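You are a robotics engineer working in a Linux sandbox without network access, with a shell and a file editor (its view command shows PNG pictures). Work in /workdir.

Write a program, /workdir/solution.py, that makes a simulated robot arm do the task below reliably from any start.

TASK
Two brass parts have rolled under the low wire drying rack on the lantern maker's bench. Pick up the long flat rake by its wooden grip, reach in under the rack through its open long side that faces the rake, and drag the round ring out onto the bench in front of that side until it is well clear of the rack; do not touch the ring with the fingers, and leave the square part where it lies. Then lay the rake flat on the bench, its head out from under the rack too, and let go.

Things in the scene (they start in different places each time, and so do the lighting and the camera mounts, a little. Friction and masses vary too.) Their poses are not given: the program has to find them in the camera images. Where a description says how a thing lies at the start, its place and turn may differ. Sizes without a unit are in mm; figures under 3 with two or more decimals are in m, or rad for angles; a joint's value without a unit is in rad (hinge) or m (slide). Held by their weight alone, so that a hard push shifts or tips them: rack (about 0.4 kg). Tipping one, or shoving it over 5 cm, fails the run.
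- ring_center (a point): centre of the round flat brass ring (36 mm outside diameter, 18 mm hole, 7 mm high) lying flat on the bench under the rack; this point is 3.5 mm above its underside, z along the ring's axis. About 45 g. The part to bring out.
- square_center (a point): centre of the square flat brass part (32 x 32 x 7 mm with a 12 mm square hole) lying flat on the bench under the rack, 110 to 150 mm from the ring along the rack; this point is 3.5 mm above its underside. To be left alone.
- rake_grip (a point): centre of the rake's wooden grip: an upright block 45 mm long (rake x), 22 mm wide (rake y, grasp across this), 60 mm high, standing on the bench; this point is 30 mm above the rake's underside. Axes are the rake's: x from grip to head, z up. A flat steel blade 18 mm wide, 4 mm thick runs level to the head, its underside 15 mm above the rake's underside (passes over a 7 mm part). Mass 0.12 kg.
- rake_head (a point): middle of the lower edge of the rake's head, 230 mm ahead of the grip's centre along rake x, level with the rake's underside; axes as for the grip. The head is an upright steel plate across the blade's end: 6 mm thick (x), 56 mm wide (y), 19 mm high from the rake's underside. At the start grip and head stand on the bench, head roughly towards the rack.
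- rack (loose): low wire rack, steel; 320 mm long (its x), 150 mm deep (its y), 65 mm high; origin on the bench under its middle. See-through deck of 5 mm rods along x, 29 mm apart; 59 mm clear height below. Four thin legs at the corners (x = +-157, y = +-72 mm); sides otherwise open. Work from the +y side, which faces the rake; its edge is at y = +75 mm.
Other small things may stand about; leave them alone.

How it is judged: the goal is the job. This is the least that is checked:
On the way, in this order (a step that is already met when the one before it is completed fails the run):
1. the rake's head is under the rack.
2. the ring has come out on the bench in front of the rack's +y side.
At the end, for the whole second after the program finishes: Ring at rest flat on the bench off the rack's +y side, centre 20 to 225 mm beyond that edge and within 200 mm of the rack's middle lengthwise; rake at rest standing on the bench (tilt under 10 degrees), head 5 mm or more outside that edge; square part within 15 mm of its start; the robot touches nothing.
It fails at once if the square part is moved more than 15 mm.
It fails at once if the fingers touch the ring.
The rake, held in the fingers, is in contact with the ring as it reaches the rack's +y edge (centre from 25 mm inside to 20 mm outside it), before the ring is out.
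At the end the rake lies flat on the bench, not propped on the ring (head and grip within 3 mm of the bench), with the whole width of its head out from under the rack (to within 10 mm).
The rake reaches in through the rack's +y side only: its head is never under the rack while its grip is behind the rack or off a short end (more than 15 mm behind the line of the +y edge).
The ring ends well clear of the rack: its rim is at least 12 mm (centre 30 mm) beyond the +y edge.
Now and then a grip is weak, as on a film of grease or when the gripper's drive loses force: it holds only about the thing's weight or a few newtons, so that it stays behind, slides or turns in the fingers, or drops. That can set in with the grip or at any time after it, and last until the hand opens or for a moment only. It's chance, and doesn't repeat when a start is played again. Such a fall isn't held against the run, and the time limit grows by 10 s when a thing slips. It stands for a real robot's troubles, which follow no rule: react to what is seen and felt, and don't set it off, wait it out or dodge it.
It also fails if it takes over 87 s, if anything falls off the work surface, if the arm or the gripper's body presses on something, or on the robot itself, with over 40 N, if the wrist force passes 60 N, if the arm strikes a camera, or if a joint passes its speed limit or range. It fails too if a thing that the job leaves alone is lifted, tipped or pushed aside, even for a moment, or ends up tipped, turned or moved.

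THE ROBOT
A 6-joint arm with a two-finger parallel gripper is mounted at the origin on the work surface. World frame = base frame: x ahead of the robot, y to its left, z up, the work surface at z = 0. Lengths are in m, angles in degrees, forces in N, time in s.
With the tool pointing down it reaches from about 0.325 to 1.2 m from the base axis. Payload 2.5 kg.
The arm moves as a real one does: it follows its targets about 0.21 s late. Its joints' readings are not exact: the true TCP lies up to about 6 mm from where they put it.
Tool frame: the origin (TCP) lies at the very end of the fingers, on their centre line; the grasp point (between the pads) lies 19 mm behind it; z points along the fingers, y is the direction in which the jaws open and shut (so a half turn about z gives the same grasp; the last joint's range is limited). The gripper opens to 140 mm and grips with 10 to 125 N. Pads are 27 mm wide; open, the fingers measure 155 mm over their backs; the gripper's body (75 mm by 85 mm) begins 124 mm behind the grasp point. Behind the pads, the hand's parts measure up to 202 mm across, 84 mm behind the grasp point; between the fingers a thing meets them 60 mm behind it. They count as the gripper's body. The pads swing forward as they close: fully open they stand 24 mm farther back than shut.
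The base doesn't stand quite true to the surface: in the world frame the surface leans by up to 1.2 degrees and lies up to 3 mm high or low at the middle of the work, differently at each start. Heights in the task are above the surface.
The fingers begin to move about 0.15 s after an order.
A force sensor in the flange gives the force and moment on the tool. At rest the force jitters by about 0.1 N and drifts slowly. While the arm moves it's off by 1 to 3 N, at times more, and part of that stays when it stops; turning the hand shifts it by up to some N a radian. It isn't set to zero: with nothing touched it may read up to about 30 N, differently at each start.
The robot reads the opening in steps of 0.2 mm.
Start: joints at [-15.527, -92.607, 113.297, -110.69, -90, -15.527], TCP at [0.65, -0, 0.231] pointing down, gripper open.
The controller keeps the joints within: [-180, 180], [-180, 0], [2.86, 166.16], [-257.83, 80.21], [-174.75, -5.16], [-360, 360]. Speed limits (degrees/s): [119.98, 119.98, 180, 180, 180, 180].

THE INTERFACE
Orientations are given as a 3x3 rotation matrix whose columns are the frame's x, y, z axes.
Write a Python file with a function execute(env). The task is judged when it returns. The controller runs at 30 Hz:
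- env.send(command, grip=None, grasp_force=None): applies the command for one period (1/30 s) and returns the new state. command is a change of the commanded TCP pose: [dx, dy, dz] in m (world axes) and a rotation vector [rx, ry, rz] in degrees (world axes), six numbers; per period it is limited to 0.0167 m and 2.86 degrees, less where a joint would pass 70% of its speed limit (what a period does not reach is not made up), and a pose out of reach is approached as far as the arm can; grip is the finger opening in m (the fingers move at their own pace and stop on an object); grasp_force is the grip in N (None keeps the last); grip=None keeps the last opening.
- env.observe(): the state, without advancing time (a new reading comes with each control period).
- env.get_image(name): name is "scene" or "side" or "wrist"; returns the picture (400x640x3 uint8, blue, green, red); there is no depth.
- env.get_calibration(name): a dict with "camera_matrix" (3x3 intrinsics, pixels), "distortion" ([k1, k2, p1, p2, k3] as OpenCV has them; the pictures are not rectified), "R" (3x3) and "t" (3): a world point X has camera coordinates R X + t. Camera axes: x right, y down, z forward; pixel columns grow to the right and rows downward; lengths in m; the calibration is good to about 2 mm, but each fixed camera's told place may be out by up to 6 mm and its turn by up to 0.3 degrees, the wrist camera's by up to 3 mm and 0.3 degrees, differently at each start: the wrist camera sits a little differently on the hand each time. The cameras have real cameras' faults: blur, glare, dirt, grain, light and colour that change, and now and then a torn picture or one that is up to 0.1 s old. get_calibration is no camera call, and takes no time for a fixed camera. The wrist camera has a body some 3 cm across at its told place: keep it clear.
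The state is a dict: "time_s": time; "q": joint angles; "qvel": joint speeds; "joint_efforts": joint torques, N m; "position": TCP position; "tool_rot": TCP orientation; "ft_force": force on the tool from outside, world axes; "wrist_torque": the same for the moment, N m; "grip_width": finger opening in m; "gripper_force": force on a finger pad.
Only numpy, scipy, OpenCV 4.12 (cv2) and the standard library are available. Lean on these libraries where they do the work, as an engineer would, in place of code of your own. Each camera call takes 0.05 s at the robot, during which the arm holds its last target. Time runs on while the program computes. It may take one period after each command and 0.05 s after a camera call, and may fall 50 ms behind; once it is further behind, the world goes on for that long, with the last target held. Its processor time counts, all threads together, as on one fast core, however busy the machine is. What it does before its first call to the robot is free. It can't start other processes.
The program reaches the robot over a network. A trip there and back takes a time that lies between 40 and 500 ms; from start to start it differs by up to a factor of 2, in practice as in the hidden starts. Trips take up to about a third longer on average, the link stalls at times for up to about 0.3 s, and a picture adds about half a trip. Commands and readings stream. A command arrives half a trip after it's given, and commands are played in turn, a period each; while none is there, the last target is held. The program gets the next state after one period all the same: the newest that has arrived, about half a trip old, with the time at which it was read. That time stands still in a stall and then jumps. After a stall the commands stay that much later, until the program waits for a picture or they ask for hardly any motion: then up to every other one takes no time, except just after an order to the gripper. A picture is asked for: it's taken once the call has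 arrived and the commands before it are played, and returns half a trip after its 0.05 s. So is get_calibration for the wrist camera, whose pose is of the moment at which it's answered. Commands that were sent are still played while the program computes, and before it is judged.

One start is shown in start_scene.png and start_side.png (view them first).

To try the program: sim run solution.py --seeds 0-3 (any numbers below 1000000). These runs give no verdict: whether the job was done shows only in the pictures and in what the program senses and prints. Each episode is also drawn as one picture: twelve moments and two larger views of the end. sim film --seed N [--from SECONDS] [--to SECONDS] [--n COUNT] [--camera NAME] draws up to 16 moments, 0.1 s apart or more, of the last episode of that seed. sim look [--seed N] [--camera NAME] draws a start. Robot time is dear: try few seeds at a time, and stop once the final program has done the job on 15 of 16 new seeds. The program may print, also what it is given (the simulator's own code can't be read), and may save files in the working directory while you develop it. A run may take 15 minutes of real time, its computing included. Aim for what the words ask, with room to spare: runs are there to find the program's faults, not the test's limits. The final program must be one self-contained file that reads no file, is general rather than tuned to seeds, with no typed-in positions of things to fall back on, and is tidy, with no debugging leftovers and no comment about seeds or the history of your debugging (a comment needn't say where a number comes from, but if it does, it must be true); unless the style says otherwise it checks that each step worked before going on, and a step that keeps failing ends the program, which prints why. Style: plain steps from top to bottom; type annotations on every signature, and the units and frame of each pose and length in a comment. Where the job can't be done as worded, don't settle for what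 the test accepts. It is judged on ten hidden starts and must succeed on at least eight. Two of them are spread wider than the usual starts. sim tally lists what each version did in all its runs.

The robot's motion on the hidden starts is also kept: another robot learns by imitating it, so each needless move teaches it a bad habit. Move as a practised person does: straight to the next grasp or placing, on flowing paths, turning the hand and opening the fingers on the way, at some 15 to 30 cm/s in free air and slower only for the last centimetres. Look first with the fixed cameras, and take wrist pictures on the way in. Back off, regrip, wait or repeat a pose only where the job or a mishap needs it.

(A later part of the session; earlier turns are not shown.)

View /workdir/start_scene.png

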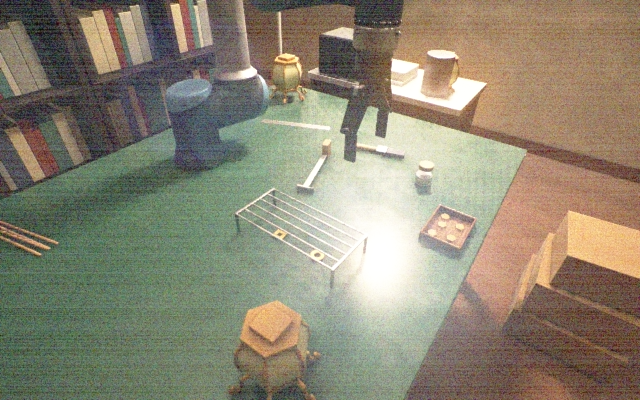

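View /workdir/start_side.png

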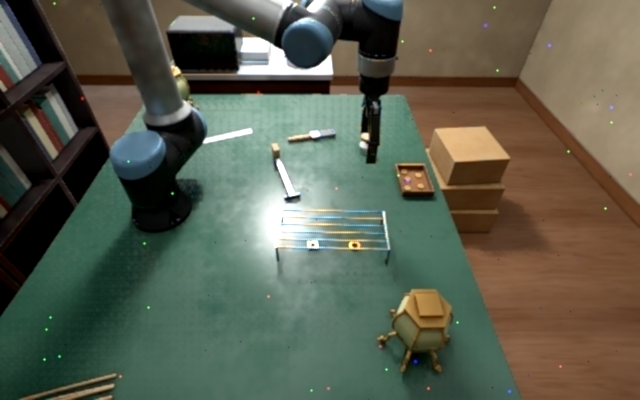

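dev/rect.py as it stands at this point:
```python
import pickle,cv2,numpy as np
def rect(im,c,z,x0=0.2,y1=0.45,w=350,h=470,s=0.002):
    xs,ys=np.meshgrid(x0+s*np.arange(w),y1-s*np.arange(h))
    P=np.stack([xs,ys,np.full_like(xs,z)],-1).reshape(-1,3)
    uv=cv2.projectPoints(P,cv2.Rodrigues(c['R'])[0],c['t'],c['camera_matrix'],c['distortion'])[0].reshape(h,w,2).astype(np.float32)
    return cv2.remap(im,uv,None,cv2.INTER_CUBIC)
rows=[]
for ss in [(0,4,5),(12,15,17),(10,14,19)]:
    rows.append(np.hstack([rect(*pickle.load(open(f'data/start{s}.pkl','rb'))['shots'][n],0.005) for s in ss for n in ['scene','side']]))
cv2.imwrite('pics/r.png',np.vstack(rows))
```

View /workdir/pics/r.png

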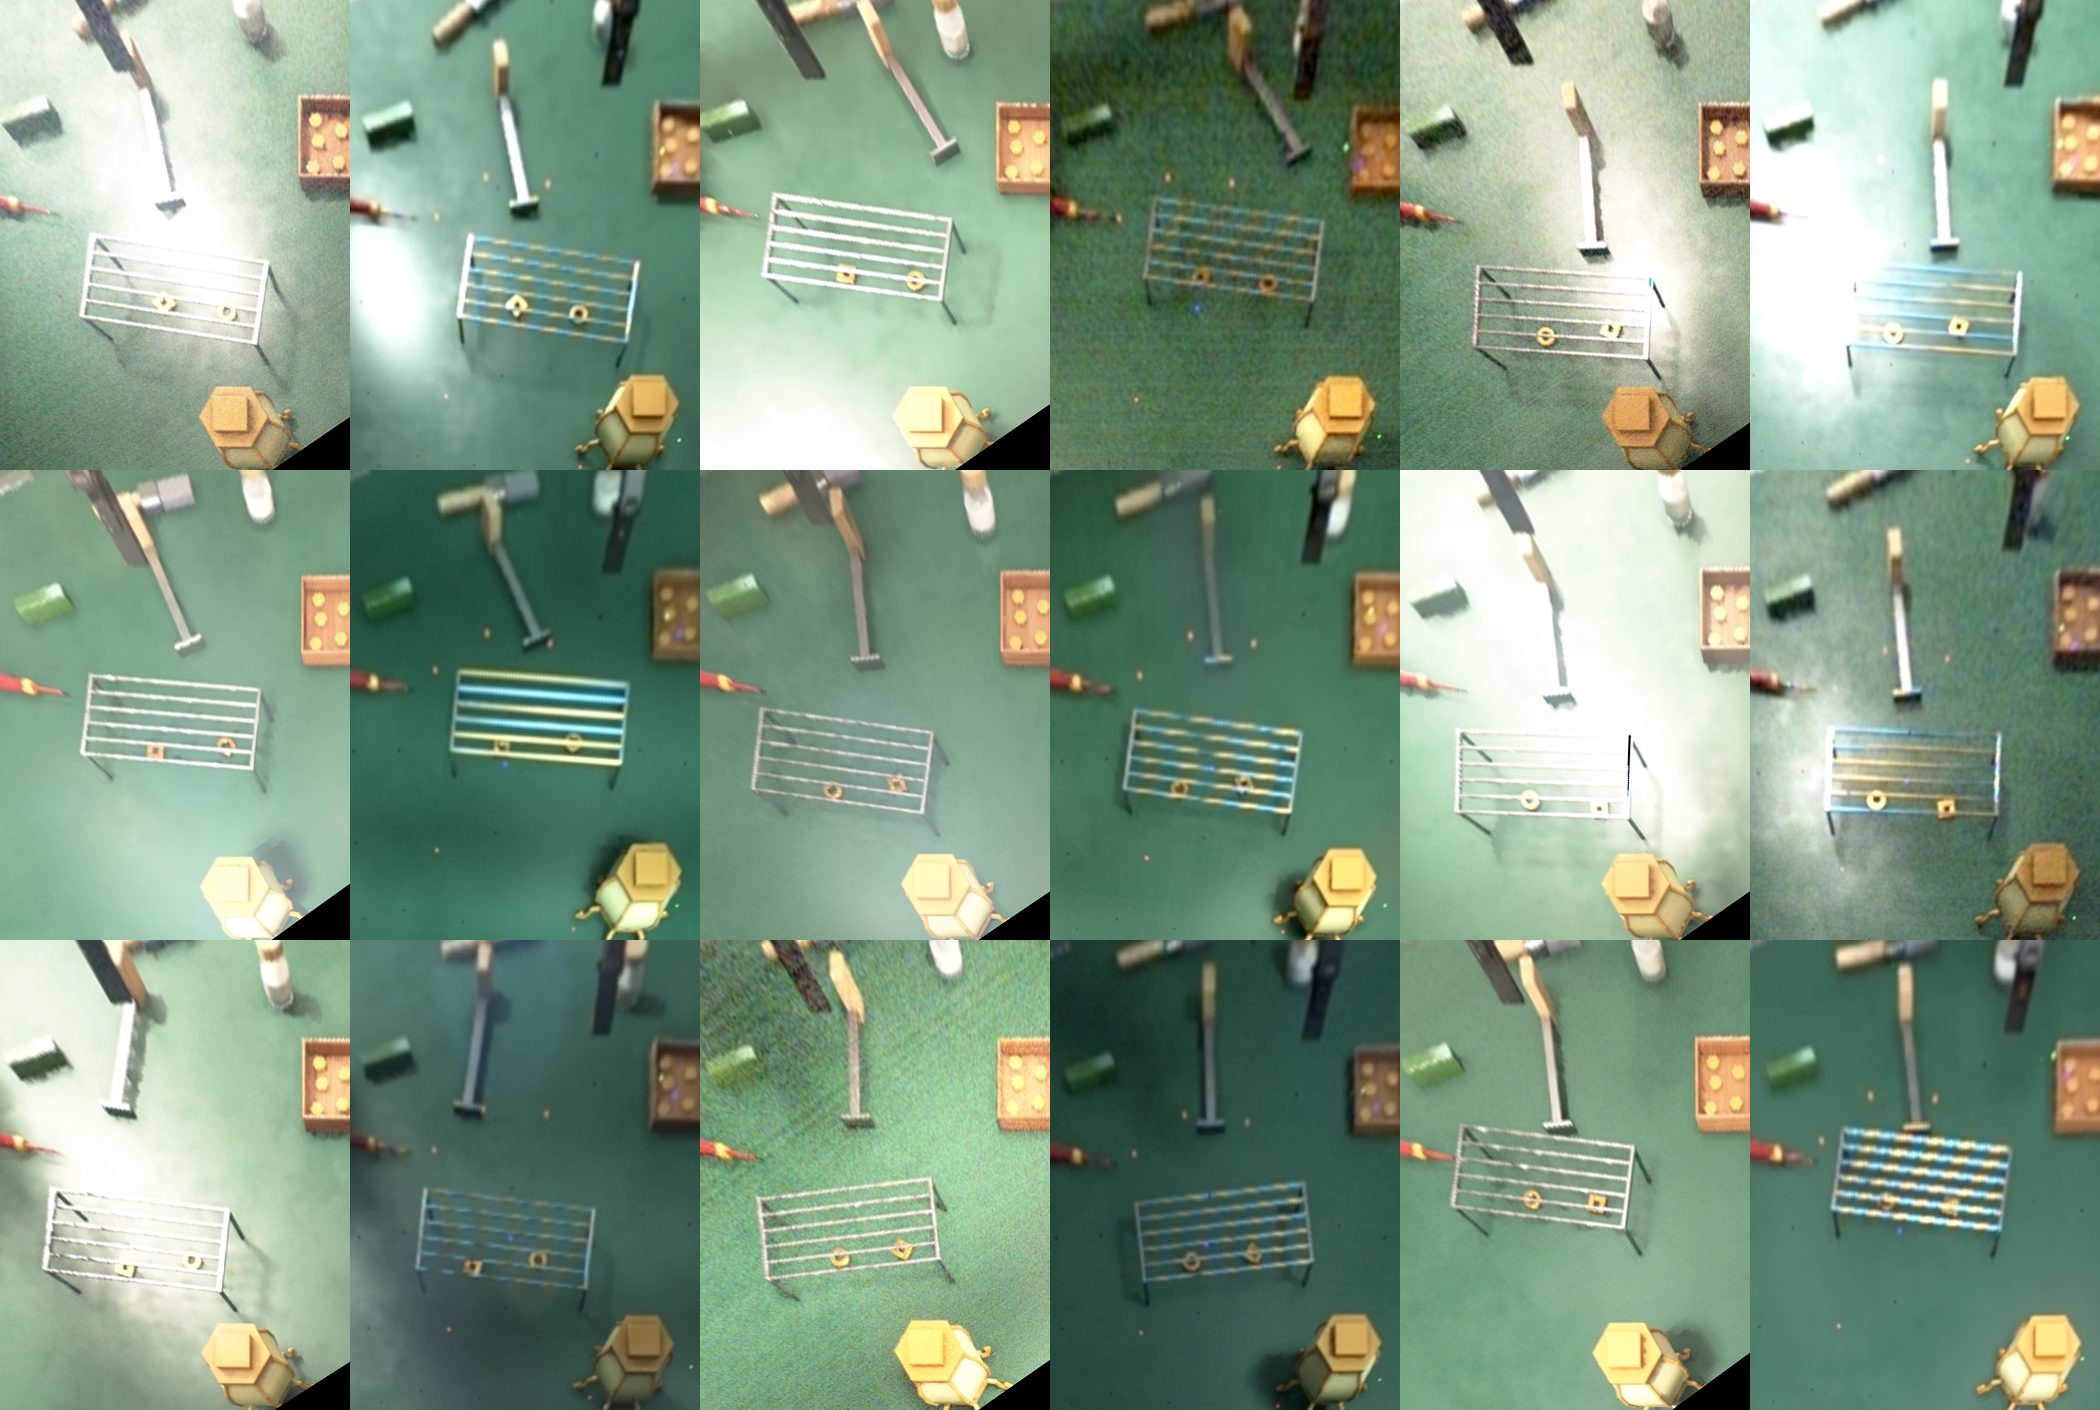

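```bash
cd /workdir; cat > dev/vis.py <<'E'
from __future__ import annotations

from dataclasses import dataclass, field
from itertools import product
from typing import Any, Callable

import cv2
import numpy as np
from scipy.optimize import differential_evolution, least_squares
from scipy.spatial.transform import Rotation

Array = np.ndarray

# Rack frame, m: origin on the bench under its middle, +y towards the rake.
RACK_EDGE = 0.075
DECK_Z = 0.062
ROD_Y = 0.029 * (np.arange(6) - 2.5)
LEG_X, LEG_Y = 0.157, 0.072
# Rake frame, m: origin on its underside below the grip's centre, +x towards the head.
HEAD_X = 0.230
HEAD_HALF_WIDTH = 0.028
GRIP_BOX = np.array([[-0.0225, -0.011, 0.0], [0.0225, 0.011, 0.060]])
BLADE_BOX = np.array([[0.0225, -0.009, 0.015], [0.227, 0.009, 0.019]])
HEAD_BOX = np.array([[0.227, -0.028, 0.0], [0.233, 0.028, 0.019]])
# The brass parts, m.
RING_RADIUS = 0.018
PART_HEIGHT = 0.007
# Points that stand for each thing in the survey, m, in the thing's own frame.
KEY_POINTS = {
    "rack": np.array([[x, y, DECK_Z] for x in (-LEG_X, LEG_X) for y in (-LEG_Y, LEG_Y)]),
    "rake": np.array([[0.0, 0.0, 0.045], [HEAD_X, 0.0, 0.015]]),
    "ring": np.array([[0.0, 0.0, 0.005]]),
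    "square": np.array([[0.0, 0.0, 0.005]]),
}


class Failure(Exception):
    """A step did not work; the message says why."""


def pose(xyz: Any = (0.0, 0.0, 0.0), yaw: Any = 0.0, pitch: Any = 0.0) -> Array:
    """4x4 pose(s) from xyz (m), yaw about z, then pitch about the new y (rad, + is nose down)."""
    x, y, z, yaw, pitch = np.broadcast_arrays(*xyz, yaw, pitch)
    out = np.zeros(x.shape + (4, 4))
    angles = np.stack([yaw, pitch, np.zeros(x.shape)], axis=-1)
    out[..., :3, :3] = Rotation.from_euler("ZYX", angles).as_matrix()
    out[..., :, 3] = np.stack([x, y, z, np.ones(x.shape)], axis=-1)
    return out


def rigid(rotation: Array, translation: Array) -> Array:
    """4x4 pose from a 3x3 rotation and a translation (m)."""
    out = np.eye(4)
    out[:3, :3], out[:3, 3] = rotation, translation
    return out


def apply(frame: Array, points: Any) -> Array:
    """Points (..., 3) given in `frame`, expressed in that frame's parent (m)."""
    return np.asarray(points) @ frame[:3, :3].T + frame[:3, 3]


def yaw_of(frame: Array) -> float:
    """Heading of a frame's x axis in its parent (rad)."""
    return float(np.arctan2(frame[1, 0], frame[0, 0]))


inv = np.linalg.inv


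@dataclass
class View:
    """One undistorted picture and the camera that took it."""

    name: str
    image: Array  # float32 BGR
    matrix: Array  # 3x3 intrinsics, pixels
    told: Array  # 4x4, world frame to camera frame as told, m
    extrinsic: Array  # 4x4, bench frame to camera frame, m

    def project(self, points: Array) -> Array:
        """Pixels of bench-frame points (m)."""
        rays = apply(self.extrinsic, points) @ self.matrix.T
        return rays[..., :2] / rays[..., 2:]

    def eye(self) -> Array:
        """The camera's centre in the bench frame (m)."""
        return inv(self.extrinsic)[:3, 3]

    def pixel_size(self, point: Array) -> float:
        """Width of one pixel (m) at a bench-frame point (m)."""
        return float(apply(self.extrinsic, point)[2] / self.matrix[0, 0])

    def plan(self, frame: Array, low: Any, shape: tuple[int, int], step: float, z: float) -> Array:
        """Top view of the plane at height z in `frame`: column i, row j is at low + step * (i, j), m."""
        cell = np.array([[step, 0, low[0]], [0, step, low[1]], [0, 0, z], [0, 0, 1]])
        homography = self.matrix @ (self.extrinsic @ frame @ cell)[:3]
        flags = cv2.INTER_LINEAR | cv2.WARP_INVERSE_MAP
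        return cv2.warpPerspective(self.image, homography, shape, flags=flags, borderMode=cv2.BORDER_REPLICATE)


def make_view(name: str, picture: Array, calibration: dict[str, Any]) -> View:
    matrix = np.asarray(calibration["camera_matrix"], float)
    maps = cv2.initUndistortRectifyMap(
        matrix, np.asarray(calibration["distortion"], float), None, matrix, picture.shape[1::-1], cv2.CV_32FC1)
    image = cv2.remap(picture.astype(np.float32), *maps, cv2.INTER_CUBIC, borderMode=cv2.BORDER_REPLICATE)
    told = rigid(calibration["R"], calibration["t"])
    return View(name, image, matrix, told, told.copy())


def maximise(score: Callable[[Array], Array], reach: Any, rounds: int = 25) -> tuple[Array, float]:
    """Best parameters within +-reach, and their score; `score` takes one candidate per column."""
    result = differential_evolution(
        lambda candidates: -score(candidates), [(-r, r) for r in reach], popsize=12, maxiter=rounds, tol=0.0,
        recombination=0.9, x0=np.zeros(len(reach)), polish=False, vectorized=True, updating="deferred", seed=0)
    return result.x, -float(result.fun)


def split(start: Any, end: Any, longest: float) -> list[Array]:
    """A line cut into equal segments (2x3 each, m) of at most `longest` m."""
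    count = int(np.ceil(np.linalg.norm(np.subtract(end, start)) / longest))
    nodes = np.linspace(start, end, count + 1)
    return [nodes[i:i + 2] for i in range(count)]


def rack_lines() -> Array:
    """Centre lines of the deck's rods and end bars, as segments in the rack frame (m)."""
    rods = [((-LEG_X, y, DECK_Z), (LEG_X, y, DECK_Z)) for y in ROD_Y]
    bars = [((x, -LEG_Y, DECK_Z), (x, LEG_Y, DECK_Z)) for x in (-LEG_X, LEG_X)]
    return np.array([s for a, b in rods for s in split(a, b, 0.11)] + [s for a, b in bars for s in split(a, b, 0.05)])


def rake_edges(eye: Array) -> Array:
    """The rake's edges seen from `eye`, as segments; both in the rake frame (m)."""
    segments = []
    for box in (GRIP_BOX, BLADE_BOX, HEAD_BOX):
        facing = np.array([eye < box[0], eye > box[1]])
        for axis, i, j in product(range(3), range(2), range(2)):
            a, b = (axis + 1) % 3, (axis + 2) % 3
            ends = box.copy()
            ends[:, a], ends[:, b] = box[i, a], box[j, b]
            outline = facing[i, a] != facing[j, b]
            crease = facing[i, a] and facing[j, b] and box is not BLADE_BOX
            if (outline or crease) and not (box is BLADE_BOX and axis != 0):
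                segments += split(ends[0], ends[1], 0.045)
    return np.array(segments)


def line_contrast(view: View, image: Array, segments: Array, poses: Array, taps: Array) -> Array:
    """Mean colour response across each segment (m, own frame) for each bench-frame pose.

    Each row of `taps` is an offset across the line (pixels) and its weight.
    """
    cameras = view.matrix @ (view.extrinsic @ poses)[:, :3]
    rays = segments.reshape(-1, 3) @ cameras[:, :, :3].transpose(0, 2, 1) + cameras[:, None, :, 3]
    ends = ((rays[..., 0] + 1j * rays[..., 1]) / rays[..., 2]).astype(np.complex64).reshape(len(poses), -1, 2)
    along = ends[..., 1] - ends[..., 0]
    across = 1j * along / (np.abs(along) + 1e-6)
    stations = np.linspace(0.1, 0.9, 7, dtype=np.float32)[:, None, None]
    centres = ends[..., 0] + stations * along
    response = 0.0
    for offset, weight in taps.tolist():
        pixels = (centres + offset * across).reshape(len(stations), -1)
        colours = cv2.remap(image, pixels.view(np.float32).reshape(len(stations), -1, 2), None, cv2.INTER_LINEAR,
                            borderMode=cv2.BORDER_REPLICATE)
        response = response + weight * colours.mean(axis=0)
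    inside = (ends.real > 0) & (ends.real < image.shape[1]) & (ends.imag > 0) & (ends.imag < image.shape[0])
    return np.linalg.norm(response.reshape(along.shape + (-1,)), axis=-1) * inside.all(axis=-1)


def rack_scorer(view: View, near: Array) -> Callable[[Array], Array]:
    """Function that rates (0 to 1) bench-frame rack poses close to `near` against a picture."""
    gap = 0.0065 / view.pixel_size(near[:3, 3])
    image = cv2.GaussianBlur(cv2.cvtColor(view.image, cv2.COLOR_BGR2GRAY), (0, 0), gap / 3)
    taps, lines = np.array([[-gap, -0.5], [0.0, 1.0], [gap, -0.5]]), rack_lines()
    return lambda poses: np.tanh(line_contrast(view, image, lines, poses, taps) / 40).mean(axis=1)


def rake_scorer(view: View, near: Array) -> Callable[[Array], Array]:
    """Function that rates (0 to 1) bench-frame rake poses close to `near` against a picture."""
    gap = max(0.9, 0.0015 / view.pixel_size(near[:3, 3]))
    image = cv2.GaussianBlur(view.image, (0, 0), gap / 1.5)
    taps, edges = np.array([[-gap, -1.0], [gap, 1.0]]), rake_edges(apply(inv(near), view.eye()))
    pixels = view.project(apply(near, edges))
    seen = ((pixels > 0) & (pixels < image.shape[1::-1])).all(axis=(1, 2))
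    weights = np.linalg.norm(pixels[:, 1] - pixels[:, 0], axis=1) ** 0.5 * seen
    weights /= weights.sum() + 1e-9

    def score(poses: Array) -> Array:
        contrast = line_contrast(view, image, edges, poses, taps)
        return (contrast / (contrast + 40)) @ weights

    return score


def fit_flat(score: Callable[[Array], Array], near: Array, middle: float, reach: Any) -> tuple[Array, float]:
    """Best pose on the bench within +-reach (x, y in m, yaw in rad about the point `middle` m ahead) of `near`."""
    def poses(p: Array) -> Array:
        return near @ pose((p[0] + middle * (1 - np.cos(p[2])), p[1] - middle * np.sin(p[2]), 0.0), p[2])

    best, value = maximise(lambda p: score(poses(p)), reach)
    return poses(best), value


def shifted(image: Array, columns: int, rows: int) -> Array:
    """The image as read `columns` and `rows` further on."""
    return np.roll(image, (-rows, -columns), axis=(0, 1))


def sweep(views: list[View], centre: Array, half: float, yaws: Array, step: float,
          respond: Callable[[View, Array, Array, tuple[int, int], float], Array]) -> list[tuple[float, Array]]:
    """Best place for each yaw (rad) within `half` m of a bench-frame point (m), as (score, pose), best first."""
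    size, margin = int(2 * (half + 0.17) / step), int(0.17 / step)
    low = np.full(2, -step * size / 2)
    slack = np.ones((int(0.012 / step) | 1,) * 2, np.uint8)
    found = []
    for yaw in yaws:
        frame = pose(centre, yaw)
        total = sum(cv2.dilate(respond(view, frame, low, (size, size), step), slack) for view in views)
        _, value, _, cell = cv2.minMaxLoc(cv2.blur(total, (3, 3))[margin:-margin, margin:-margin])
        found.append((value / len(views), frame @ pose((*(low + step * (np.array(cell) + margin)), 0.0))))
    return sorted(found, key=lambda item: -item[0])


def rack_response(view: View, frame: Array, low: Array, shape: tuple[int, int], step: float) -> Array:
    """How much each cell of a top view looks like the middle of a rack that is square to `frame`."""
    deck = cv2.cvtColor(view.plan(frame, low, shape, step, DECK_Z), cv2.COLOR_BGR2GRAY)
    ridge, smooth = np.array([-0.5, 0, 1, 0, -0.5]), np.full(11, 1 / 11)
    rods = cv2.blur(np.tanh(cv2.sepFilter2D(deck, -1, smooth, ridge) / 10), (int(2 * LEG_X / step) | 1, 1))
    bars = cv2.blur(np.tanh(cv2.sepFilter2D(deck, -1, ridge, smooth) / 10), (1, int(2 * LEG_Y / step) | 1))
    return (sum(shifted(rods, 0, round(y / step)) for y in ROD_Y)
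            + sum(shifted(bars, round(x / step), 0) for x in (-LEG_X, LEG_X))) / 8


def warmth(image: Array) -> Array:
    """How much redder than green and blue each pixel is: high on wood and brass."""
    return cv2.transform(image, np.array([[-0.4, -0.6, 1.0]]))


def rake_response(view: View, frame: Array, low: Array, shape: tuple[int, int], step: float) -> Array:
    """How much each cell of a top view looks like the middle of a rake that points along `frame`'s x."""
    def cells(length: float) -> int:
        return round(length / step)

    def distance(image: Array, columns: int, rows: int) -> Array:
        change = cv2.transform(cv2.absdiff(image, shifted(image, columns, rows)), np.ones((1, 3)))
        return change / (change + 50)

    level = view.plan(frame, low, shape, step, 0.018)
    strip = cv2.blur(level, (cells(0.03), cells(0.012)))
    bar = np.minimum(distance(strip, 0, cells(0.018)), distance(strip, 0, -cells(0.018)))
    blade = cv2.blur(bar, (cells(0.18) | 1, 1))
    tips = cv2.blur(level, (2, cells(0.014)))
    tips = cv2.dilate(distance(tips, -cells(0.018), 0), np.ones((1, 3), np.uint8))
    head = np.minimum(shifted(tips, cells(HEAD_X / 2), cells(0.02)), shifted(tips, cells(HEAD_X / 2), -cells(0.02)))
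    top = cv2.blur(warmth(view.plan(frame, low, shape, step, 0.05)), (cells(0.04), cells(0.016)))
    wood = np.tanh(np.maximum(top - cv2.blur(top, (cells(0.1),) * 2), 0) / 25)
    return 0.5 * blade + 0.2 * head + 0.3 * shifted(wood, -cells(HEAD_X / 2), 0)


def find_rack(views: list[View]) -> list[tuple[Array, float]]:
    yaws = np.radians(np.arange(-45, 46, 2.5))
    near = sweep(views, np.array([0.58, -0.2, 0.0]), 0.33, yaws, 0.0036, rack_response)[0][1]
    return [fit_flat(rack_scorer(view, near), near, 0.0, (0.016, 0.013, 0.04)) for view in views]


def find_rake(views: list[View], rack: Array) -> list[tuple[Array, float]]:
    yaws = yaw_of(rack) + np.radians(np.arange(-160, -19, 4))
    found = sweep(views, apply(rack, (0.0, 0.42, 0.0)), 0.29, yaws, 0.0045, rake_response)
    print([round(f[0],2) for f in found[:8]])
    near = found[0][1] @ pose((-HEAD_X / 2, 0.0, 0.0))
    return [fit_flat(rake_scorer(view, near), near, HEAD_X / 2, (0.022, 0.014, 0.08)) for view in views]
E
cat > dev/t1.py <<'E'
import sys,time,pickle; sys.path.insert(0,'dev')
from vis import *
cv2.setNumThreads(1)
np.set_printoptions(precision=1,suppress=True,linewidth=200)
def draw(v,segs,T,c,half=70,k=3):
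    o=v.project(c); im=cv2.resize(cv2.getRectSubPix(np.clip(v.image,0,255).astype(np.uint8),(2*half,2*half),tuple(o.tolist())),None,fx=k,fy=k,interpolation=cv2.INTER_CUBIC)
    for s in (v.project(apply(T,segs))-o+half)*k-.5: cv2.line(im,tuple((s[0]*16).astype(int).tolist()),tuple((s[1]*16).astype(int).tolist()),(255,0,255),1,cv2.LINE_AA,4)
    return im
f=lambda r:np.array([*(r[0][:2,3]*1000),np.degrees(yaw_of(r[0])),r[1]*100])
tiles=[]
for s in range(20):
    d=pickle.load(open(f'data/start{s}.pkl','rb'))['shots']
    vs=[make_view(n,*d[n]) for n in ['scene','side']]
    t=time.process_time(); r=find_rack(vs); t1=time.process_time(); k=find_rake(vs,r[0][0]); t2=time.process_time()
    print(s,f(r[0]),f(r[1]),f(k[0]),f(k[1]),'%.2f %.2f'%(t1-t,t2-t1))
    for v,(T,_) in zip(vs,k): tiles.append(draw(v,rake_edges(apply(inv(T),v.eye())),T,apply(T,(.11,0,.02)),42,3))
cv2.imwrite('pics/r.png',np.vstack([np.hstack(tiles[i:i+8]) for i in range(0,40,8)]))
E
python3 dev/t1.py
```

View /workdir/pics/r.png

```text
[0.74, 0.71, 0.63, 0.57, 0.57, 0.56, 0.55, 0.55]
0 [ 587.4 -175.3   -8.5   41.2] [ 589.7 -179.8   -8.9   71.2] [497.6 257.8 -78.1  46.7] [504.1 252.6 -79.   65.7] 0.17 0.16
[0.8, 0.8, 0.75, 0.72, 0.7, 0.67, 0.66, 0.63]
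1 [ 593.7 -140.6    6.1   64.2] [ 585.7 -143.3    6.8   58.6] [ 587.3  123.8 -127.9   60.3] [ 583.4  121.7 -126.    60. ] 0.14 0.17
[0.82, 0.79, 0.75, 0.66, 0.63, 0.58, 0.58, 0.57]
2 [ 472.2 -320.3   -7.2   60.9] [ 479.9 -318.9   -6.7   87.7] [479.2 200.7 -58.   66.9] [494.8 202.4 -60.1  57.1] 0.17 0.16
[0.76, 0.71, 0.66, 0.54, 0.54, 0.54, 0.52, 0.52]
3 [ 437.9 -148.     2.3   48.2] [ 441.3 -148.7    2.4   49.6] [461.  312.8 -83.2  54. ] [463.7 307.5 -84.   59.8] 0.17 0.15
[0.81, 0.76, 0.7, 0.62, 0.57, 0.55, 0.55, 0.53]
4 [559.8 -97.7  -7.8  81.1] [ 564.4 -102.6   -7.9   55.2] [575.9 333.3 -58.8  61.3] [578.9 327.  -59.   52.3] 0.17 0.17
[0.75, 0.73, 0.66, 0.62, 0.59, 0.58, 0.57, 0.57]
5 [ 563.1 -218.8   -3.6   54.7] [ 560.2 -213.1   -4.1   44. ] [575.3 171.2 -86.3  57.5] [574.  175.6 -86.8  59.6] 0.16 0.18
[0.81, 0.81, 0.75, 0.74, 0.69, 0.68, 0.68, 0.64]
6 [ 543.4 -155.1   -2.6   81.9] [ 554.9 -151.5   -2.9   75.5] [ 639.4  125.2 -128.1   57.5] [ 645.2  128.9 -127.    58.4] 0.15 0.17
[0.84, 0.82, 0.73, 0.63, 0.59, 0.56, 0.53, 0.52]
7 [ 442.1 -302.7   -4.8   49.2] [ 444.3 -305.9   -4.4   73.7] [447.4 142.2 -75.2  59.1] [452.6 135.2 -75.7  62.2] 0.17 0.15
[0.8, 0.79, 0.74, 0.69, 0.63, 0.61, 0.59, 0.59]
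8 [ 573.5 -261.5    4.7   82.8] [ 567.  -262.1    4.5   82. ] [461.5 250.3 -96.8  59.1] [450.5 247.2 -96.4  65.8] 0.18 0.16
[0.81, 0.77, 0.71, 0.57, 0.56, 0.52, 0.48, 0.48]
9 [ 571.8 -115.6    4.4   45.7] [ 573.4 -119.5    4.1   67.4] [580.9 352.3 -72.3  63.3] [574.2 349.8 -71.6  60.2] 0.17 0.18
[0.67, 0.64, 0.61, 0.56, 0.55, 0.52, 0.52, 0.52]
10 [ 525.6 -195.3   -6.7   41.8] [ 510.8 -193.6   -6.7   42.4] [473.3 328.2 -97.7  55.4] [471.7 327.2 -98.7  45.5] 0.15 0.18
[0.85, 0.82, 0.77, 0.67, 0.6, 0.6, 0.56, 0.56]
11 [ 483.9 -262.8   -7.9   94.2] [ 489.8 -256.2   -7.7   82.7] [352.  254.9 -66.5  65.6] [351.2 264.9 -66.3  66.3] 0.17 0.15
[0.73, 0.72, 0.59, 0.59, 0.57, 0.57, 0.56, 0.56]
12 [ 576.  -103.8   -5.2   80.8] [571.1 -96.3  -4.7  87.5] [495.3 298.1 -66.7  59.1] [482.2 309.7 -66.8  49.1] 0.17 0.17
[0.83, 0.8, 0.75, 0.59, 0.56, 0.53, 0.53, 0.52]
13 [ 573.5 -139.4   -4.6   79.6] [ 571.9 -137.5   -5.1   71.6] [409.6 278.9 -63.3  66.5] [410.8 285.6 -65.   64.9] 0.13 0.19
[0.76, 0.69, 0.67, 0.59, 0.56, 0.51, 0.48, 0.48]
14 [ 538.4 -174.3    6.8   73.7] [ 543.2 -182.3    6.7   62.4] [513.6 307.7 -88.6  58.8] [515.5 294.4 -88.8  52. ] 0.17 0.15
[0.7, 0.65, 0.58, 0.55, 0.53, 0.53, 0.52, 0.51]
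15 [ 526.9 -183.2   -8.    66.6] [ 522.1 -181.4   -8.1   81.2] [515.2 287.4 -84.1  49. ] [514.1 295.  -84.9  42.3] 0.15 0.16
[0.66, 0.63, 0.59, 0.51, 0.51, 0.51, 0.5, 0.5]
16 [ 586.6 -236.9   -2.9   81.4] [ 588.7 -241.5   -2.4   84.9] [613.8 311.6 -78.5  48.1] [610.5 303.8 -78.3  49.4] 0.15 0.14
[0.69, 0.67, 0.59, 0.58, 0.5, 0.5, 0.49, 0.49]
17 [ 527.8 -204.1   -2.1   37.7] [ 523.9 -203.3   -2.3   50.4] [494.3 216.7 -83.7  48.3] [492.7 217.4 -84.9  63.7] 0.14 0.15
[0.79, 0.74, 0.7, 0.55, 0.52, 0.49, 0.48, 0.47]
18 [ 472.6 -147.9   -6.6   90.1] [ 464.3 -139.5   -6.4   66.1] [453.3 255.2 -65.2  50.9] [449.4 263.9 -65.6  54.8] 0.14 0.14
[0.81, 0.79, 0.75, 0.72, 0.69, 0.68, 0.64, 0.61]
19 [528.8 -81.3  -7.1  75.5] [538.4 -85.3  -7.   84.9] [497.7 295.5 -83.2  63. ] [508.6 297.  -84.1  58.1] 0.14 0.14
```

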